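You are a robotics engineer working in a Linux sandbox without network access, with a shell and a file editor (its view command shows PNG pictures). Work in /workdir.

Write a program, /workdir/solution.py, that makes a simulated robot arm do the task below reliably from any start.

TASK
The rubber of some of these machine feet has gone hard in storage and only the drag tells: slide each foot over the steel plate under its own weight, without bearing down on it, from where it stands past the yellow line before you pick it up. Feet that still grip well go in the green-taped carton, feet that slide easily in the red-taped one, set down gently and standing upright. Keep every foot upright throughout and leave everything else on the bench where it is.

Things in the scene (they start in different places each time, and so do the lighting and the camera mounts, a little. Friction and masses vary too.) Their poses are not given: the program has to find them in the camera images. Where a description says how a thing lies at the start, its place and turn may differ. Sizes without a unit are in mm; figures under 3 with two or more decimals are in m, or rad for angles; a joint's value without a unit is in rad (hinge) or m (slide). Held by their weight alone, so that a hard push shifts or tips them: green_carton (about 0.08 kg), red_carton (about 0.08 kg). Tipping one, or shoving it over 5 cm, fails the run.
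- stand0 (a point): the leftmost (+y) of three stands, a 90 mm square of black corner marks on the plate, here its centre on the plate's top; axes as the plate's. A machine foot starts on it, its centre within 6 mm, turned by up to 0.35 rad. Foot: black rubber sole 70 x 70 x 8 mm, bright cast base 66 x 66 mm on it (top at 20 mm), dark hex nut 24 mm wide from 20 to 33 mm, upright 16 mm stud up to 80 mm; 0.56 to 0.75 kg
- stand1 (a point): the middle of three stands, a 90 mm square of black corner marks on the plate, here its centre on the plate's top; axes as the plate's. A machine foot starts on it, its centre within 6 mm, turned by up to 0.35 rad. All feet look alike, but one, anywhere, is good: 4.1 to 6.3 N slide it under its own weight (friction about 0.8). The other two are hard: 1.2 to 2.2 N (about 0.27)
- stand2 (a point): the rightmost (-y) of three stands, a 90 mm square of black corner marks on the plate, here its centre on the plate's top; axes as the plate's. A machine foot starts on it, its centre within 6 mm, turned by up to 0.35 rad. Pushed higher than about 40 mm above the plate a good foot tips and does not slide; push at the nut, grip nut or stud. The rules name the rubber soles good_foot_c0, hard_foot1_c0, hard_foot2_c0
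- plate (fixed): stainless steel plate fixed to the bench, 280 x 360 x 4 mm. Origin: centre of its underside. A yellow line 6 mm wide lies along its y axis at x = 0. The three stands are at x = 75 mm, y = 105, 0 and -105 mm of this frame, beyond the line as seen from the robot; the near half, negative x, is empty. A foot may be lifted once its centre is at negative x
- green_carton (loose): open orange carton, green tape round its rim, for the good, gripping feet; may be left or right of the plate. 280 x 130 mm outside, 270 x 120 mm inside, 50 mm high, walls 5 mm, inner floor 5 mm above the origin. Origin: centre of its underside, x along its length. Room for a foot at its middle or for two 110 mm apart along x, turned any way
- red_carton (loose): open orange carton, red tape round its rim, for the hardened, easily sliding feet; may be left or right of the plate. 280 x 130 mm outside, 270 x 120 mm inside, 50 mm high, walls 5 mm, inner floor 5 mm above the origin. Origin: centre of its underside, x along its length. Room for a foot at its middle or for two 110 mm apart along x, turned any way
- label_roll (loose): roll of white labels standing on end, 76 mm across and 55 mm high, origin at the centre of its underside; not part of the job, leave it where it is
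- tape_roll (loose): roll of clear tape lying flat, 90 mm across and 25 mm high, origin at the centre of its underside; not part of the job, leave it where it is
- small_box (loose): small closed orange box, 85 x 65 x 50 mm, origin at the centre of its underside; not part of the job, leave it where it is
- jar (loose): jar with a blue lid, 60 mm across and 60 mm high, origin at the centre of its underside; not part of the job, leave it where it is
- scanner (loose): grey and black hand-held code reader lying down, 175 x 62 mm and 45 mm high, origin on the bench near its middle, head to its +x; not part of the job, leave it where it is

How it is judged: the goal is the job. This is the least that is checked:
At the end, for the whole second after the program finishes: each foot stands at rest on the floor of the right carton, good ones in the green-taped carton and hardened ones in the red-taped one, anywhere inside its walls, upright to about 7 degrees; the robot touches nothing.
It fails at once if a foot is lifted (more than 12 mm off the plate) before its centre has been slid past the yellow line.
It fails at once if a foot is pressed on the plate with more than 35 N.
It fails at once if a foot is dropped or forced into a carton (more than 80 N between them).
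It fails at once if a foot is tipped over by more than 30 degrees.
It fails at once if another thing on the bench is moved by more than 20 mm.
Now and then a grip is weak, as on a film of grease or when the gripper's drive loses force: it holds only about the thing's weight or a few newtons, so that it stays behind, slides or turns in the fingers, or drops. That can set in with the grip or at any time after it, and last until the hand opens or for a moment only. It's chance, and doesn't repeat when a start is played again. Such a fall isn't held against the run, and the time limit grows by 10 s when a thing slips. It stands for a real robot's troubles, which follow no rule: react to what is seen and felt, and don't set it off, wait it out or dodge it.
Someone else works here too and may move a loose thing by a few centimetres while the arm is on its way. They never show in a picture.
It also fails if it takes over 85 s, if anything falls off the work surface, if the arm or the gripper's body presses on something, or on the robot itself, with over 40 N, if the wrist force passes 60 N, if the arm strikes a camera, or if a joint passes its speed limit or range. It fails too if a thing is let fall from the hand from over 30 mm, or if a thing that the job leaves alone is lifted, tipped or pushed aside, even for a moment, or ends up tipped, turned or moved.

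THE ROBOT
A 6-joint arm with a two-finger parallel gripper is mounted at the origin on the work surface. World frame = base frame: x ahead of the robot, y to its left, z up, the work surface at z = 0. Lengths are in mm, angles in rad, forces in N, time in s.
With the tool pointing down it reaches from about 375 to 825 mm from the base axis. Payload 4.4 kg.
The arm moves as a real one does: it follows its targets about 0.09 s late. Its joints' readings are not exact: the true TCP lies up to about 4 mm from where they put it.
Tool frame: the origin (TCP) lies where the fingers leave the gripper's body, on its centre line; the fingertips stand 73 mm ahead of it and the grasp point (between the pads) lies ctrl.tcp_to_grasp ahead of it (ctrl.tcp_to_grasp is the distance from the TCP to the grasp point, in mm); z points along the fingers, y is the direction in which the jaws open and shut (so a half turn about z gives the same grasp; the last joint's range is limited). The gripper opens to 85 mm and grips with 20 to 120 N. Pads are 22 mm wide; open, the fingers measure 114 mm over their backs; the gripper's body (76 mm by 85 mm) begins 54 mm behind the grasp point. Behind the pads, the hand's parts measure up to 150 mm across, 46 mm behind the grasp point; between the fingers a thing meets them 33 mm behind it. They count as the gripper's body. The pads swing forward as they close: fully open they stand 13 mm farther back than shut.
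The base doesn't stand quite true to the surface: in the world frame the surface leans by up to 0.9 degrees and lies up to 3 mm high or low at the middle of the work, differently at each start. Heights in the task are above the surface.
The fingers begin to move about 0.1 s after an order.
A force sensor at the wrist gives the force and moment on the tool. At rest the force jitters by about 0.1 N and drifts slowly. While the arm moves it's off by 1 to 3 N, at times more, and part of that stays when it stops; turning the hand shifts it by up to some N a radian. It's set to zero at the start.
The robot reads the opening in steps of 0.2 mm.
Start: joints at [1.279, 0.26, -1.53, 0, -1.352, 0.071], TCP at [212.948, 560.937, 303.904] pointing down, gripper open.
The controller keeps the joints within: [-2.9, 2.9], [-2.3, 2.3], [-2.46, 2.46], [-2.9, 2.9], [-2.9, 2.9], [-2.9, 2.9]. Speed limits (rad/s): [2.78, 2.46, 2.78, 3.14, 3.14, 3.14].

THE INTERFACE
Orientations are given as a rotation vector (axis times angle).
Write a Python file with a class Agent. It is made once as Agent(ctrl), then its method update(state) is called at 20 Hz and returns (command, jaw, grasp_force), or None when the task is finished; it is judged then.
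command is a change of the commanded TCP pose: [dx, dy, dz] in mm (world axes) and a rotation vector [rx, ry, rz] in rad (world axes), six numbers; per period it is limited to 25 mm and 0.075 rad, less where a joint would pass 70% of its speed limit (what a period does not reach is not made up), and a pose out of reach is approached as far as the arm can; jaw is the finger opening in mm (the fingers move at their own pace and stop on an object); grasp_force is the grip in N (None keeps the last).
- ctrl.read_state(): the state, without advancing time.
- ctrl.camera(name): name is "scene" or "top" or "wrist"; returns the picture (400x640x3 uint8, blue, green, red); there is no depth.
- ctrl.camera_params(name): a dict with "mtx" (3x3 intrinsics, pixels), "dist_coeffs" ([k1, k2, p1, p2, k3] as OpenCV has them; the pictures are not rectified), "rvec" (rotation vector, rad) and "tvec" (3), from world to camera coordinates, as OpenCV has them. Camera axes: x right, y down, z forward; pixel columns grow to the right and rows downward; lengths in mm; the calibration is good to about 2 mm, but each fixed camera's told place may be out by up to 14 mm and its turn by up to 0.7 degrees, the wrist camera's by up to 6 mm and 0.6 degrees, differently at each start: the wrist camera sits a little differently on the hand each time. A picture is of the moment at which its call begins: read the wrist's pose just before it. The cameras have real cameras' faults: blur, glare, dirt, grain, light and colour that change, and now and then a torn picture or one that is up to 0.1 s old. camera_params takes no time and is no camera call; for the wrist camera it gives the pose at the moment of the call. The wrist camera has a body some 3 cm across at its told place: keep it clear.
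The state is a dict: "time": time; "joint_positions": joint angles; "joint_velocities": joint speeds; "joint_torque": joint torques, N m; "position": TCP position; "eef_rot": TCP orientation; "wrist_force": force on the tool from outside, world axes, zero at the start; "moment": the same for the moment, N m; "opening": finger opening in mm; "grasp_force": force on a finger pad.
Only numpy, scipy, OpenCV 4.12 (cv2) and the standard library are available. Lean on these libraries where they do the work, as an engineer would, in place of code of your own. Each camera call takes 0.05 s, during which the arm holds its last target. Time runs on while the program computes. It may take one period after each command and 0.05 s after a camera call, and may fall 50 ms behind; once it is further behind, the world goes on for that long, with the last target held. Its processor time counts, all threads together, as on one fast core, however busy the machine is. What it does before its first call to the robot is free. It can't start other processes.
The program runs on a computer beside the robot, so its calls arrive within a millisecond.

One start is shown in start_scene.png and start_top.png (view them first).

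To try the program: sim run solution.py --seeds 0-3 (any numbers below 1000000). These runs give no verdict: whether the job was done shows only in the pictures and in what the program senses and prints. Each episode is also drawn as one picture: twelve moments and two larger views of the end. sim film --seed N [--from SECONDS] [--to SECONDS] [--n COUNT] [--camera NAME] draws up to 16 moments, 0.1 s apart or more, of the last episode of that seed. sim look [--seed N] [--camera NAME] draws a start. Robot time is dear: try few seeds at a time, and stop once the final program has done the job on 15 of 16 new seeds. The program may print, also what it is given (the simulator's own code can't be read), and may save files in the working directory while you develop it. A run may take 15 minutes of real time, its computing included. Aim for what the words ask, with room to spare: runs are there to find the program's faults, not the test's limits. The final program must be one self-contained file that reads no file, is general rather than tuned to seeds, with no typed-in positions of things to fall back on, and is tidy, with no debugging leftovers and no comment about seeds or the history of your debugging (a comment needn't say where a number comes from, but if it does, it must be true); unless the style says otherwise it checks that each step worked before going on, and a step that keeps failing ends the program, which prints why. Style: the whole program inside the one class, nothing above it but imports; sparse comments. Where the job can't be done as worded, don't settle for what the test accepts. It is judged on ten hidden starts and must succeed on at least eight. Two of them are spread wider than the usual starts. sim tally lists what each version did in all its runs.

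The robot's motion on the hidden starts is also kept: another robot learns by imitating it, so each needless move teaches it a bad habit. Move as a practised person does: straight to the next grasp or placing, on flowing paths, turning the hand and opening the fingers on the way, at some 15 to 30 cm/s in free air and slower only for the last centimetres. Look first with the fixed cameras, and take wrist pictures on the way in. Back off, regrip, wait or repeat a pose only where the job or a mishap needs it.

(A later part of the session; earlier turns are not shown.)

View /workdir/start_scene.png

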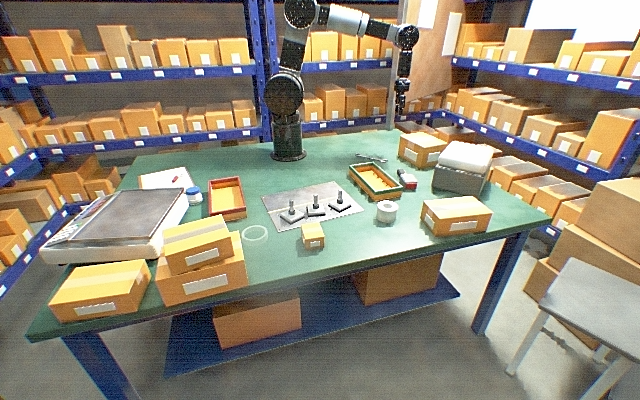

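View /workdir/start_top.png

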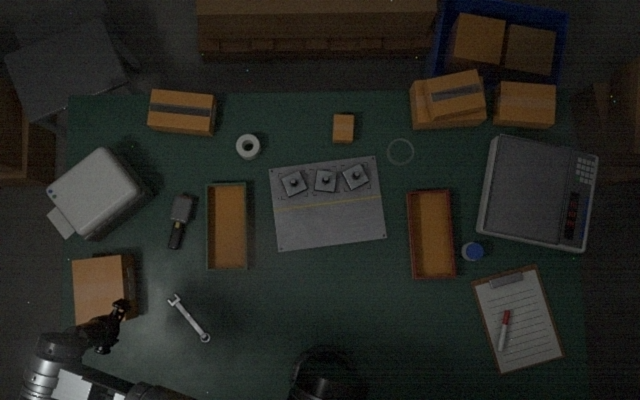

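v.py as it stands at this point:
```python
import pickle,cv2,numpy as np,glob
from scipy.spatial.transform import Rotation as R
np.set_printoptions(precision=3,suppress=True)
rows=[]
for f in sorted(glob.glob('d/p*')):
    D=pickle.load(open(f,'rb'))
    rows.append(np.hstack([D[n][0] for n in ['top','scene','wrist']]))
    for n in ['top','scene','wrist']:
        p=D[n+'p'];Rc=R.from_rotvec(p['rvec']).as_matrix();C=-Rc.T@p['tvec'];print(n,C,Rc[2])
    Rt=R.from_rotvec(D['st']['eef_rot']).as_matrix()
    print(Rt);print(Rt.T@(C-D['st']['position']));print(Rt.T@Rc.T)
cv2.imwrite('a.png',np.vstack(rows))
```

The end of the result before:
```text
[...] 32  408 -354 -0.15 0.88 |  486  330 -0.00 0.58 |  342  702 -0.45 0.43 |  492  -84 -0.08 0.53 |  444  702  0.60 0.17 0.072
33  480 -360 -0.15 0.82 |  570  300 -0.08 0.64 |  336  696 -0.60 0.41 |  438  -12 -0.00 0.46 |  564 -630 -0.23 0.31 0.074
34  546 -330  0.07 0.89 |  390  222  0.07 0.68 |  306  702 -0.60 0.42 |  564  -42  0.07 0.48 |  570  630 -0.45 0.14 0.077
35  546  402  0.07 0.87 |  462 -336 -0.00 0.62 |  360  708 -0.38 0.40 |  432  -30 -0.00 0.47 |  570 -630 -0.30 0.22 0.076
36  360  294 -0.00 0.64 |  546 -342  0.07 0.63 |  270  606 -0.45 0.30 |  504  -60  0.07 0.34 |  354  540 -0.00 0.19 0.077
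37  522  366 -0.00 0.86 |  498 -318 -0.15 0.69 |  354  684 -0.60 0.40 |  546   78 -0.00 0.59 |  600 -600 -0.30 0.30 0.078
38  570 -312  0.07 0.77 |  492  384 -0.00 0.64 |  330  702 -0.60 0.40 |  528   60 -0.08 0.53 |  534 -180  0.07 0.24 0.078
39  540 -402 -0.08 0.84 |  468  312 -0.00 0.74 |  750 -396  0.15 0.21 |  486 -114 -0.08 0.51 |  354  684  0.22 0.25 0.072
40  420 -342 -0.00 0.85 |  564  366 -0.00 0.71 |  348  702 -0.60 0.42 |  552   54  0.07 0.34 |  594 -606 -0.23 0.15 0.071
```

```bash
cd /workdir; cat > ex1.py <<'E'
import numpy as np, cv2, pickle, time, os
from scipy.spatial.transform import Rotation as Rot
E
sed -n '/^class T/,/^if __name__/p' top.py | head -n -1 >> ex1.py; cat >> ex1.py <<'E'
class Agent(T):
    def __init__(s, ctrl):
        s.c=ctrl; s.st=ctrl.read_state(); s.p=s.st['position'].copy(); s.R=Rot.from_rotvec(s.st['eef_rot']); s.jaw=85
        s.log=[];s.pics=[]; s.g=s.run(); s.tag=''
    def pic(s,n='wrist'):
        st=s.c.read_state();p=s.c.camera_params(n);im=s.c.camera(n);s.pics.append((s.tag,n,st,p,im));return im,(cv2.Rodrigues(p['rvec'])[0],p['tvec'],p['mtx'],p['dist_coeffs'][0])
    def down(s,a): return Rot.from_euler('z',a)*Rot.from_matrix([[0,1,0],[1,0,0],[0,0,-1]])
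    def go(s,p,R,T,pics=0,lin=False):
        n=int(T/.05);p0=s.p.copy();R0=s.R;dr=(R*R0.inv()).as_rotvec()
        for i in range(1,n+1):
            u=i/n;u=u if lin else u*u*(3-2*u)
            q=p0+(np.array(p)-p0)*u;Q=Rot.from_rotvec(dr*u)*R0
            c=np.r_[q-s.p,(Q*s.R.inv()).as_rotvec()];s.p=q;s.R=Q
            yield c
            if pics and i%pics==0: s.pic()
    def wait(s,T):
        for i in range(int(T/.05)): yield np.zeros(6)
    def run(s):
        im,cam=s.pic('top');s.pic('top');s.pic();s.pic()
        r=s.find(im,cam);print(r)
        x,y,a,_=r[3];ex=np.array([np.cos(a),np.sin(a),0]);ey=np.array([-ex[1],ex[0],0]);c=np.array([x,y,0.]);Z=np.array([0,0,1.])
        R=s.down(a)
        s.tag='in';yield from s.go(c+75*ex+105*ey+230*Z,R,2.5,5)
        yield from s.wait(.4);s.pic();s.pic('top')
        s.jaw=60
        s.tag='dn';yield from s.go(c+75*ex+105*ey+175*Z,R,.6)
        yield from s.wait(.8);s.pic()
        s.tag='drag';yield from s.go(c-25*ex+105*ey+175*Z,R,1.2,lin=True)
        s.tag='w';yield from s.wait(1);s.pic()
        s.jaw=24;s.tag='close';yield from s.wait(1);s.pic();s.jaw=85
        s.tag='mv';yield from s.go(c+75*ex+175*Z,R,1)
        s.tag='w';yield from s.wait(.6);s.pic()
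        s.tag='drag';yield from s.go(c-25*ex+175*Z,R,2,lin=True)
        s.tag='w';yield from s.wait(.6)
        k=min(r[:2],key=lambda k:k[1])
        s.tag='cart';yield from s.go([k[0],k[1],185],s.down(k[2]),2,8)
        s.tag='w';yield from s.wait(.6);s.pic();s.pic('top')
        pickle.dump((s.log,s.pics),open('d/e%d.pkl'%os.getpid(),'wb'))
    def update(s,st):
        s.st=st;s.log.append((s.tag,st,s.p.copy()))
        c=next(s.g,None)
        return None if c is None else (c,s.jaw,40)
E
sim run ex1.py --seeds 8-9; ls d pics
```

```text
seed 8: ran (16.7 s)
  peaks (forces smoothed over 0.04 s; joint_speed as a share of its limit): {'wrist_N': 1.97, 'joint_speed': 0.31}
  printed:
    [(np.int64(408), np.int64(-360), np.float64(0.07499999999999962), np.float32(0.774843)), (np.int64(372), np.int64(264), np.float64(-0.07500000000000029), np.float32(0.57860714)), (np.int64(306), np.int64(696), np.float64(-0.45000000000000007), np.float32(0.4363313)), (np.int64(540), np.int64(-42), np.float64(0.07499999999999962), np.float32(0.6603734)), (np.int64(420), np.int64(-222), np.float64(0.07499999999999962), np.float32(0.23408958))]
seed 9: ran (16.7 s)
  peaks (forces smoothed over 0.04 s; joint_speed as a share of its limit): {'wrist_N': 1.8, 'joint_speed': 0.27}; upsets: ['red_carton was moved 22 mm at 13.7 s']
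  printed:
    [(np.int64(462), np.int64(360), np.float64(-0.07500000000000029), np.float32(0.6883407)), (np.int64(408), np.int64(-234), np.float64(0.07499999999999962), np.float32(0.59620917)), (np.int64(348), np.int64(660), np.float64(0.14999999999999958), np.float32(0.19124573)), (np.int64(564), np.int64(66), np.float64(0.07499999999999962), np.float32(0.27387494)), (np.int64(360), np.int64(648), np.float64(0.5999999999999993), np.float32(0.16310485))]
seed 8 drawn, picture: /workdir/pics/film_4_8.png
seed 9 drawn, picture: /workdir/pics/film_4_9.png
2 run
d:
e4067.pkl
e4069.pkl
p0_861.pkl
p1_862.pkl

pics:
film_4_8.png
film_4_9.png
look_1.png
look_10.png
look_11.png
look_12.png
look_13.png
look_14.png
look_15.png
look_16.png
look_17.png
look_18.png
look_19.png
look_2.png
look_20.png
look_21.png
look_22.png
look_23.png
look_24.png
look_25.png
look_26.png
look_27.png
look_28.png
look_29.png
look_3.png
look_30.png
look_31.png
look_32.png
look_33.png
look_34.png
look_35.png
look_36.png
look_37.png
look_38.png
look_39.png
look_4.png
look_40.png
look_5.png
look_6.png
look_7.png
look_8.png
look_9.png
```

```bash
cd /workdir; cat > v.py <<'E'
import pickle,cv2,numpy as np,glob,sys
np.set_printoptions(precision=2,suppress=True,linewidth=200)
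for j,f in enumerate(['d/e4067.pkl','d/e4069.pkl']):
    log,pics=pickle.load(open(f,'rb'))
    I=[p[4] for p in pics if p[1]=='wrist'];print(len(I))
    I=[I[i] for i in (0,7,8,9,10,12,13,14,15,16,19,22)]
    cv2.imwrite('a%d.png'%j,np.vstack([np.hstack(I[i:i+3]) for i in range(0,12,3)]))
    for t,st,p in log[50:230:2 if j==0 else 3]: print(t,'%.2f'%st['time'],st['position'],st['position']-p,st['wrist_force'],st['moment'],st['opening'],'%.2f'%st['grasp_force'])
E
python3 v.py; python3 -c "import matplotlib"
```

View /workdir/a0.png

View /workdir/a1.png

```text
23
in 3.15 [604.54  70.22 231.27] [-2.38  1.9   1.27] [ 0.69 -0.03  0.09] [-0.01 -0.02  0.01] 84.94 0.00
in 3.30 [607.86  68.2  230.17] [ 0.94 -0.13  0.17] [ 0.62  0.13 -0.2 ] [ 0.01 -0.    0.01] 84.94 0.00
in 3.40 [607.86  68.2  230.16] [ 0.94 -0.13  0.16] [ 0.52 -0.13  0.08] [0.01 0.   0.01] 84.94 0.00
in 3.50 [607.71  68.17 230.16] [ 0.79 -0.16  0.16] [ 0.44 -0.23 -0.12] [ 0.   -0.01  0.01] 84.94 0.00
in 3.60 [607.25  68.08 230.16] [ 0.33 -0.24  0.16] [ 0.64 -0.03 -0.01] [ 0.   -0.    0.01] 84.94 0.00
dn 3.80 [607.12  68.06 230.16] [ 0.2  -0.26  4.95] [ 0.75  0.06 -0.01] [0.01 0.   0.01] 84.94 0.00
dn 3.90 [608.25  68.27 229.6 ] [ 1.33 -0.06 16.13] [ 0.54 -0.33  0.73] [-0.    0.04  0.  ] 72.85 0.00
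dn 4.00 [611.79  69.2  221.65] [ 4.87  0.88 22.89] [0.82 0.2  1.17] [ 0.02 -0.03  0.01] 60.449999999999996 0.00
dn 4.10 [609.74  68.93 203.25] [ 2.81  0.6  18.21] [ 0.55  0.23 -0.44] [ 0.   -0.01  0.01] 59.985 0.00
dn 4.20 [605.94  68.23 183.19] [-0.98 -0.1   6.9 ] [-0.36 -0.26 -0.82] [-0.    0.01  0.01] 59.985 0.00
dn 4.30 [603.83  67.83 170.83] [-3.09 -0.49 -4.17] [ 0.44 -0.2  -1.21] [0.   0.01 0.01] 59.985 0.00
dn 4.40 [604.09  67.88 168.96] [-2.83 -0.44 -6.04] [0.72 0.04 0.17] [ 0.01 -0.02  0.01] 59.985 0.00
dn 4.50 [604.54  67.96 169.98] [-2.38 -0.36 -5.02] [ 0.7  -0.32 -0.11] [ 0.   -0.01  0.02] 59.985 0.00
dn 4.60 [605.21  68.09 172.14] [-1.71 -0.24 -2.86] [0.3  0.01 0.48] [ 0.01 -0.    0.  ] 59.985 0.00
dn 4.70 [605.8   68.19 174.14] [-1.12 -0.13 -0.86] [0.54 0.35 0.11] [ 0. -0.  0.] 59.985 0.00
dn 4.80 [606.07  68.25 175.07] [-0.85 -0.08  0.07] [ 0.57  0.16 -0.06] [ 0.01 -0.    0.  ] 59.985 0.00
dn 4.90 [606.09  68.25 175.13] [-0.83 -0.08  0.13] [ 0.64  0.23 -0.1 ] [ 0.01 -0.01  0.  ] 59.985 0.00
dn 5.00 [606.1   68.25 175.13] [-0.82 -0.08  0.13] [ 0.56  0.19 -0.06] [ 0.01 -0.    0.01] 59.985 0.00
drag 5.15 [606.16  68.26 175.16] [3.57 0.26 0.16] [ 0.41 -0.1  -0.39] [-0.    0.02  0.01] 59.985 0.00
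drag 5.25 [605.9   68.21 176.66] [11.99  0.86  1.66] [1.74 0.4  0.06] [ 0.02 -0.08  0.01] 59.985 0.00
drag 5.35 [597.05  66.84 176.48] [11.8   0.15  1.48] [ 0.4  -0.15 -0.3 ] [-0.   -0.03  0.  ] 59.985 0.00
drag 5.45 [584.67  65.9  176.42] [ 8.1  -0.14  1.42] [ 0.41 -0.08 -0.34] [0.   0.02 0.01] 59.985 0.00
drag 5.55 [575.02  65.7  177.89] [7.12 0.31 2.89] [ 0.32 -0.05 -0.06] [0.01 0.01 0.01] 59.985 0.00
drag 5.65 [567.24  65.59 178.71] [8.01 0.84 3.71] [ 0.28 -0.26  0.05] [0.   0.   0.01] 59.985 0.00
drag 5.75 [558.75  65.08 177.47] [8.19 0.99 2.47] [ 0.44 -0.2  -0.2 ] [ 0.01 -0.01  0.  ] 59.985 0.00
drag 5.85 [549.34  64.29 175.5 ] [7.45 0.85 0.5 ] [ 0.68 -0.19  0.35] [ 0.   -0.    0.01] 59.985 0.00
drag 5.95 [540.09  63.52 174.54] [ 6.87  0.74 -0.46] [ 1.01 -0.01  0.04] [0.   0.   0.02] 59.985 0.00
drag 6.05 [531.48  62.89 174.88] [ 6.94  0.76 -0.12] [ 0.09 -0.78 -0.3 ] [ 0.   -0.    0.01] 59.985 0.00
drag 6.15 [523.15  62.32 175.67] [7.28 0.84 0.67] [ 0.9  -0.2  -0.14] [ 0.   -0.    0.01] 59.985 0.00
drag 6.25 [514.66  61.71 176.08] [7.46 0.88 1.08] [0.39 0.   0.28] [ 0.01 -0.    0.02] 59.985 0.00
w 6.35 [506.99  61.1  176.33] [-0.21  0.27  1.33] [ 0.26  0.53 -0.36] [-0.    0.06  0.01] 59.985 0.00
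w 6.45 [505.7   61.02 177.44] [-1.5   0.19  2.44] [0.92 0.21 0.54] [ 0.02 -0.02  0.01] 59.985 0.00
w 6.55 [505.47  60.97 176.64] [-1.73  0.14  1.64] [ 0.73 -0.27 -0.1 ] [ 0.   -0.    0.02] 59.985 0.00
w 6.65 [504.89  60.85 174.87] [-2.31  0.02 -0.13] [ 0.46 -0.12  0.1 ] [ 0.   -0.01  0.01] 59.985 0.00
w 6.75 [504.76  60.83 173.6 ] [-2.44 -0.01 -1.4 ] [ 0.55  0.01 -0.16] [0.   0.01 0.01] 59.985 0.00
w 6.85 [505.84  61.05 174.01] [-1.36  0.22 -0.99] [ 0.38 -0.08 -0.  ] [ 0.01 -0.01  0.01] 59.985 0.00
w 6.95 [506.75  61.24 174.76] [-0.45  0.41 -0.24] [0.79 0.02 0.08] [ 0.01 -0.01  0.01] 59.985 0.00
w 7.05 [506.96  61.28 174.93] [-0.25  0.45 -0.07] [ 0.69  0.19 -0.06] [ 0.01 -0.01  0.01] 59.985 0.00
w 7.15 [506.96  61.28 174.93] [-0.25  0.45 -0.07] [ 0.54  0.12 -0.09] [0.   0.   0.01] 59.985 0.00
w 7.25 [506.96  61.28 174.93] [-0.25  0.45 -0.07] [ 0.68  0.05 -0.07] [ 0.   -0.01  0.01] 59.985 0.00
close 7.40 [506.96  61.28 174.93] [-0.25  0.45 -0.07] [ 0.62  0.12 -0.09] [ 0.01 -0.01  0.01] 59.985 0.00
close 7.50 [506.96  61.28 174.93] [-0.25  0.45 -0.07] [ 0.66  0.17 -0.17] [-0.   -0.    0.02] 46.809999999999995 0.00
close 7.60 [506.96  61.28 174.93] [-0.25  0.45 -0.07] [ 0.62  0.05 -0.15] [ 0.01 -0.01  0.01] 31.775 0.00
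close 7.70 [506.95  61.28 174.93] [-0.25  0.45 -0.07] [0.67 0.03 0.  ] [ 0.01 -0.    0.01] 24.025000000000002 0.00
close 7.80 [506.96  61.28 174.93] [-0.25  0.45 -0.07] [0.76 0.   0.04] [ 0.01 -0.    0.01] 24.025000000000002 0.00
close 7.90 [506.96  61.28 174.93] [-0.25  0.45 -0.07] [ 0.63  0.07 -0.2 ] [ 0.   -0.    0.01] 24.025000000000002 0.00
close 8.00 [506.95  61.28 174.93] [-0.25  0.45 -0.07] [ 0.57  0.01 -0.07] [-0.   -0.    0.01] 24.025000000000002 0.00
close 8.10 [506.95  61.28 174.93] [-0.25  0.45 -0.07] [ 0.6   0.11 -0.01] [0.01 0.   0.01] 24.025000000000002 0.00
close 8.20 [506.95  61.28 174.93] [-0.25  0.45 -0.07] [0.7  0.09 0.13] [ 0.   -0.    0.01] 24.025000000000002 0.00
close 8.30 [506.96  61.28 174.93] [-0.25  0.45 -0.07] [ 0.81  0.22 -0.21] [ 0.   -0.    0.01] 24.025000000000002 0.00
mv 8.45 [507.44  61.38 175.31] [-2.77  3.27  0.31] [ 0.13  0.25 -0.09] [0.   0.02 0.01] 24.025000000000002 0.00
mv 8.55 [511.28  59.67 176.7 ] [-7.11  8.95  1.7 ] [-0.08  0.87  0.3 ] [0.05 0.05 0.01] 37.355 0.00
mv 8.65 [521.12  52.08 178.07] [-9.32 12.25  3.07] [-0.08  1.04  0.27] [0.04 0.04 0.01] 52.235 0.00
mv 8.75 [535.05  39.81 177.93] [-10.02  13.19   2.93] [0.06 1.12 0.18] [0.01 0.02 0.  ] 66.65 0.00
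mv 8.85 [549.74  25.53 176.36] [-11.26  13.3    1.36] [ 0.61  0.3  -0.77] [0.01 0.   0.  ] 80.29 0.00
mv 8.95 [565.3   10.64 174.83] [-11.62  12.8   -0.17] [ 1.75 -0.36 -0.32] [-0.    0.01  0.  ] 84.94 0.00
mv 9.05 [581.06  -3.97 173.99] [-10.49  11.41  -1.01] [0.8  0.22 0.4 ] [-0.   -0.01  0.01] 84.94 0.00
mv 9.15 [595.69 -17.25 173.48] [-7.91  9.02 -1.52] [ 0.8  -0.43  0.38] [-0.01 -0.02  0.01] 84.94 0.00
mv 9.25 [607.67 -28.03 172.87] [-4.1   5.63 -2.13] [ 0.17  0.67 -0.11] [-0.02 -0.03  0.  ] 84.94 0.00
mv 9.35 [614.99 -35.02 172.14] [ 0.2   1.36 -2.86] [ 1.19 -0.11  0.01] [-0.04 -0.04  0.01] 84.94 0.00
w 9.45 [616.6  -37.03 171.96] [ 1.81 -0.65 -3.04] [ 0.24 -0.2  -0.02] [-0.02 -0.    0.  ] 84.94 0.00
w 9.55 [616.51 -37.02 173.22] [ 1.72 -0.64 -1.78] [ 0.06  0.56 -0.26] [0.01 0.   0.01] 84.94 0.00
w 9.65 [617.03 -37.01 175.86] [ 2.24 -0.63  0.86] [ 0.31 -0.06  0.19] [ 0.01 -0.01  0.01] 84.94 0.00
w 9.75 [617.5  -37.01 178.03] [ 2.71 -0.63  3.03] [ 0.85 -0.04  0.23] [ 0.   -0.    0.01] 84.94 0.00
w 9.85 [617.32 -37.01 178.49] [ 2.53 -0.63  3.49] [ 0.72 -0.07  0.2 ] [ 0.   -0.01  0.01] 84.94 0.00
drag 10.00 [615.59 -37.03 176.99] [ 3.29 -0.46  1.99] [ 0.87 -0.09  0.09] [ 0.   -0.02  0.01] 84.94 0.00
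drag 10.10 [612.16 -37.06 175.4 ] [ 4.85 -0.12  0.4 ] [0.94 0.13 0.02] [ 0.   -0.03  0.  ] 84.94 0.00
drag 10.20 [604.97 -37.12 174.05] [ 2.65  0.2  -0.95] [ 0.87 -0.01 -0.17] [ 0.   -0.    0.01] 84.94 0.00
drag 10.30 [599.25 -37.17 174.81] [ 1.92  0.52 -0.19] [0.77 0.24 0.11] [ 0.01 -0.    0.01] 84.94 0.00
drag 10.40 [595.41 -37.2  176.71] [3.06 0.87 1.71] [0.62 0.48 0.1 ] [ 0.01 -0.01  0.01] 84.94 0.00
drag 10.50 [591.54 -37.24 177.52] [4.18 1.21 2.52] [ 0.49  0.21 -0.12] [ 0.01 -0.01  0.01] 84.94 0.00
drag 10.60 [586.73 -37.28 176.71] [4.35 1.54 1.71] [1.08 0.33 0.31] [ 0.01 -0.01  0.01] 84.94 0.00
drag 10.70 [581.41 -37.32 175.46] [4.01 1.87 0.46] [ 0.54  0.22 -0.01] [0.   0.   0.01] 84.94 0.00
drag 10.80 [576.27 -37.37 174.88] [ 3.86  2.19 -0.12] [ 0.6   0.19 -0.03] [0.01 0.   0.01] 84.94 0.00
drag 10.90 [571.45 -37.58 175.11] [4.03 2.36 0.11] [ 0.53  0.04 -0.29] [ 0.01 -0.    0.02] 84.94 0.00
drag 11.00 [566.68 -38.53 175.6 ] [4.24 1.78 0.6 ] [0.65 0.44 0.21] [ 0. -0.  0.] 84.94 0.00
drag 11.10 [561.77 -39.54 175.86] [4.32 1.15 0.86] [ 0.73  0.09 -0.37] [ 0.   -0.01  0.01] 84.94 0.00
drag 11.20 [556.75 -40.26 175.82] [4.28 0.8  0.82] [0.36 0.32 0.04] [ 0.   -0.    0.01] 84.94 0.00
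drag 11.30 [551.69 -40.77 175.64] [4.21 0.67 0.64] [0.83 0.21 0.29] [ 0. -0. -0.] 84.94 0.00
drag 11.40 [546.66 -41.18 175.51] [4.17 0.63 0.51] [ 0.85 -0.03 -0.25] [-0.   -0.01  0.01] 84.94 0.00
drag 11.50 [541.68 -41.57 175.49] [4.17 0.62 0.49] [ 0.97 -0.06 -0.16] [ 0.   -0.    0.01] 84.94 0.00
drag 11.60 [536.72 -41.94 175.55] [4.2  0.62 0.55] [0.88 0.24 0.23] [-0.   -0.    0.01] 84.94 0.00
drag 11.70 [531.75 -42.32 175.61] [4.22 0.61 0.61] [ 0.52 -0.18  0.18] [ 0.   -0.    0.01] 84.94 0.00
drag 11.80 [526.78 -42.7  175.63] [4.23 0.61 0.63] [ 0.64 -0.31  0.29] [0. 0. 0.] 84.94 0.00
drag 11.90 [521.78 -43.08 175.61] [4.22 0.61 0.61] [ 0.41 -0.1   0.24] [ 0.01 -0.    0.01] 84.94 0.00
w 12.00 [516.83 -43.45 175.6 ] [1.76 0.43 0.6 ] [ 0.48  0.25 -0.01] [0.   0.01 0.01] 84.94 0.00
w 12.10 [514.12 -43.61 176.22] [-0.95  0.27  1.22] [ 0.03  0.07 -0.09] [0.01 0.03 0.01] 84.94 0.00
w 12.20 [514.23 -43.61 176.55] [-0.84  0.26  1.55] [0.42 0.04 0.04] [ 0.   -0.    0.01] 84.94 0.00
w 12.30 [514.23 -43.61 176.55] [-0.84  0.26  1.55] [ 0.37 -0.01 -0.05] [0.   0.   0.01] 84.94 0.00
w 12.40 [514.19 -43.61 176.44] [-0.88  0.26  1.44] [ 0.76 -0.11 -0.03] [ 0.   -0.    0.01] 84.94 0.00
23
in 3.15 [628.88 177.82 231.16] [-2.04  1.5   1.16] [ 0.06  0.19 -0.45] [-0.01 -0.02 -0.01] 84.94 0.00
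in 3.35 [631.4  176.19 230.23] [ 0.48 -0.13  0.23] [-0.24  0.12 -0.31] [ 0.01 -0.   -0.01] 84.94 0.00
in 3.50 [631.26 176.14 230.23] [ 0.34 -0.19  0.23] [-0.17  0.18 -0.3 ] [ 0.   -0.01 -0.  ] 84.94 0.00
dn 3.75 [631.16 176.11 230.23] [ 0.24 -0.22  1.51] [-0.14  0.19 -0.29] [ 0.01 -0.   -0.01] 84.94 0.00
dn 3.90 [632.19 176.46 229.71] [ 1.27  0.14 16.24] [-0.67 -0.21  0.59] [-0.01  0.04 -0.  ] 72.85 0.00
dn 4.05 [634.77 177.71 213.31] [ 3.85  1.39 21.78] [0.27 0.31 0.42] [ 0.01 -0.02  0.  ] 59.985 0.00
dn 4.20 [629.93 176.08 183.14] [-0.99 -0.24  6.86] [-0.34  0.66 -0.54] [-0.    0.01 -0.  ] 59.985 0.00
dn 4.35 [628.09 175.43 168.92] [-2.83 -0.89 -6.08] [ 0.1   0.31 -0.64] [ 0.01 -0.02  0.  ] 59.985 0.00
dn 4.50 [628.69 175.64 169.64] [-2.24 -0.68 -5.36] [-0.32  0.32 -0.13] [ 0.01 -0.01 -0.01] 59.985 0.00
dn 4.65 [629.55 175.94 172.78] [-1.38 -0.38 -2.22] [ 0.06  0.12 -0.05] [ 0.   -0.01 -0.  ] 59.985 0.00
dn 4.80 [630.1  176.14 174.91] [-0.82 -0.19 -0.09] [-0.05  0.03  0.04] [ 0.   -0.01 -0.01] 59.985 0.00
dn 4.95 [630.15 176.15 175.06] [-0.77 -0.17  0.06] [-0.16  0.18 -0.12] [-0.  0.  0.] 59.985 0.00
drag 5.15 [630.22 176.18 175.08] [3.64 0.18 0.08] [-0.46  0.03 -0.46] [-0.    0.02 -0.  ] 59.985 0.00
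drag 5.30 [626.67 175.65 176.67] [13.09  0.62  1.67] [ 1.34  0.02 -0.6 ] [ 0.01 -0.06 -0.  ] 59.985 0.00
drag 5.45 [608.72 173.88 176.37] [ 8.15 -0.17  1.37] [ 0.17  0.39 -0.59] [-0.01  0.02  0.  ] 59.985 0.00
drag 5.60 [595.08 173.81 178.81] [7.52 0.75 3.81] [0.05 0.08 0.33] [ 0.    0.   -0.01] 59.985 0.00
drag 5.75 [582.7  173.29 177.61] [8.14 1.2  2.61] [ 0.25 -0.19  0.1 ] [ 0.01 -0.01 -0.  ] 59.985 0.00
drag 5.90 [568.6  171.87 174.72] [ 7.05  0.76 -0.28] [ 0.13  0.34 -0.45] [ 0.   -0.01 -0.01] 59.985 0.00
drag 6.05 [555.47 170.85 174.79] [ 6.93  0.71 -0.21] [ 0.54  0.36 -0.41] [ 0.   -0.   -0.01] 59.985 0.00
drag 6.20 [542.92 170.07 175.97] [7.38 0.92 0.97] [ 0.06  0.49 -0.9 ] [ 0.   -0.   -0.01] 59.985 0.00
w 6.35 [530.92 169.06 176.38] [-0.28  0.23  1.38] [-1.01  0.12 -0.55] [ 0.    0.05 -0.01] 59.985 0.00
w 6.50 [529.55 168.95 177.32] [-1.65  0.12  2.32] [0.46 0.44 0.  ] [ 0.   -0.01 -0.  ] 59.985 0.00
w 6.65 [528.93 168.7  175.11] [-2.28 -0.13  0.11] [-0.16  0.59 -0.18] [ 0.   -0.01 -0.01] 59.985 0.00
w 6.80 [529.38 168.89 173.86] [-1.82  0.05 -1.14] [-0.14  0.09 -0.44] [ 0. -0.  0.] 59.985 0.00
w 6.95 [530.69 169.41 174.8 ] [-0.51  0.58 -0.2 ] [-0.03 -0.09 -0.16] [ 0.01 -0.01 -0.01] 59.985 0.00
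w 7.10 [530.85 169.48 174.95] [-0.35  0.65 -0.05] [-0.23 -0.1  -0.16] [ 0. -0. -0.] 59.985 0.00
w 7.25 [530.85 169.48 174.95] [-0.35  0.65 -0.05] [-0.28 -0.18 -0.29] [ 0.   -0.01 -0.01] 59.985 0.00
close 7.45 [530.85 169.48 174.95] [-0.35  0.65 -0.05] [-0.27  0.01 -0.28] [-0.   -0.01  0.  ] 54.095 0.00
close 7.60 [530.85 169.48 174.95] [-0.35  0.65 -0.05] [-0.2  -0.08 -0.3 ] [ 0.01 -0.   -0.  ] 31.775 0.00
close 7.75 [530.85 169.48 174.95] [-0.35  0.65 -0.05] [-0.29 -0.07 -0.16] [ 0.01 -0.01 -0.  ] 24.025000000000002 0.00
close 7.90 [530.85 169.48 174.94] [-0.35  0.65 -0.06] [-0.2   0.07 -0.23] [ 0.01 -0.   -0.01] 24.025000000000002 0.00
close 8.05 [530.85 169.48 174.95] [-0.35  0.65 -0.05] [-0.06 -0.11 -0.25] [ 0.01 -0.01 -0.  ] 24.025000000000002 0.00
close 8.20 [530.85 169.48 174.95] [-0.35  0.65 -0.05] [-0.28  0.   -0.28] [ 0.   -0.01 -0.01] 24.025000000000002 0.00
mv 8.40 [530.89 169.5  174.98] [-1.1   1.37 -0.02] [-0.35  0.02 -0.64] [0.   0.01 0.  ] 24.025000000000002 0.00
mv 8.55 [535.33 166.87 176.61] [-7.06  8.15  1.61] [-0.95  0.17  0.25] [ 0.04  0.04 -0.  ] 37.355 0.00
mv 8.70 [551.79 153.78 177.9 ] [-9.72 12.34  2.9 ] [-0.5   1.16 -0.05] [ 0.03  0.   -0.01] 59.52 0.00
mv 8.85 [573.32 132.7  176.06] [-11.67  12.48   1.06] [ 0.11 -0.21 -0.42] [ 0.01  0.   -0.01] 80.29 0.00
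mv 9.00 [596.94 110.16 173.99] [-11.54  11.15  -1.01] [-0.19  0.31 -0.34] [-0.   -0.01 -0.01] 84.94 0.00
mv 9.15 [619.35  89.63 173.26] [-8.25  7.9  -1.74] [-0.05  0.18  0.02] [-0.02 -0.02 -0.01] 84.94 0.00
mv 9.30 [635.56  74.84 172.45] [-2.45  2.51 -2.55] [ 0.34 -0.29 -0.58] [-0.03 -0.04 -0.  ] 84.94 0.00
w 9.45 [640.24  70.46 172.22] [ 1.45 -1.16 -2.78] [-0.15  0.2   0.1 ] [ 0.01 -0.01 -0.  ] 84.94 0.00
w 9.60 [640.31  70.46 173.89] [ 1.52 -1.16 -1.11] [-0.4   0.11 -0.3 ] [ 0.01 -0.01 -0.  ] 84.94 0.00
w 9.75 [641.    70.59 177.02] [ 2.21 -1.03  2.02] [-0.21  0.09  0.05] [ 0.   -0.   -0.01] 84.94 0.00
w 9.90 [641.18  70.78 178.04] [ 2.39 -0.84  3.04] [0.08 0.   0.2 ] [-0.  0. -0.] 84.94 0.00
drag 10.10 [636.37  71.45 175.38] [5.06 0.39 0.38] [ 0.03 -0.09 -0.02] [ 0.01 -0.04  0.  ] 84.94 0.00
drag 10.25 [625.57  70.63 173.93] [ 1.74  0.13 -1.07] [-0.1   0.24 -0.61] [0.   0.01 0.  ] 84.94 0.00
drag 10.40 [619.5   70.43 176.88] [3.14 0.49 1.88] [ 0.3   0.13 -0.31] [ 0.01 -0.01 -0.01] 84.94 0.00
drag 10.55 [613.27  70.07 177.41] [4.4  0.69 2.41] [-0.01  0.12 -0.02] [ 0.   -0.01 -0.  ] 84.94 0.00
drag 10.70 [605.31  69.38 175.39] [3.92 0.57 0.39] [-0.14  0.12 -0.66] [-0. -0. -0.] 84.94 0.00
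drag 10.85 [597.71  68.78 174.85] [ 3.79  0.53 -0.15] [ 0.13 -0.11  0.28] [ 0.   -0.01 -0.  ] 84.94 0.00
drag 11.00 [590.6  68.3 175.6] [4.16 0.61 0.6 ] [ 0.21  0.01 -0.24] [ 0.01 -0.01 -0.  ] 84.94 0.00
drag 11.15 [583.24  67.76 175.89] [4.28 0.64 0.89] [-0.33 -0.08 -0.19] [ 0.01 -0.01 -0.  ] 84.94 0.00
drag 11.30 [575.67  67.18 175.64] [4.2  0.62 0.64] [ 0.03 -0.04 -0.17] [ 0.   -0.01 -0.  ] 84.94 0.00
drag 11.45 [568.18  66.5  175.49] [4.18 0.5  0.49] [-0.05 -0.12 -0.12] [ 0.01 -0.01 -0.  ] 84.94 0.00
drag 11.60 [560.8   65.74 175.6 ] [4.28 0.31 0.6 ] [-0.54 -0.53 -0.03] [ 0. -0. -0.] 84.94 0.00
drag 11.75 [553.35  65.19 175.68] [4.31 0.31 0.68] [-0.04  0.07 -0.52] [ 0.01 -0.01 -0.  ] 84.94 0.00
drag 11.90 [545.87  64.63 175.67] [4.31 0.31 0.67] [-0.1  -0.23 -0.05] [ 0.01 -0.01  0.01] 84.94 0.00
w 12.05 [538.96  64.09 175.85] [-0.11 -0.04  0.85] [-0.62 -0.33 -0.35] [ 0.    0.02 -0.  ] 84.94 0.00
w 12.20 [538.27  64.06 176.66] [-0.8  -0.07  1.66] [-0.03  0.13  0.  ] [ 0.01 -0.01 -0.  ] 84.94 0.00
w 12.35 [538.27  64.06 176.65] [-0.81 -0.07  1.65] [ 0.03  0.04 -0.  ] [ 0. -0. -0.] 84.94 0.00
Traceback (most recent call last):
  File "<string>", line 1, in <module>
    import matplotlib
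ModuleNotFoundError: No module named 'matplotlib'
```

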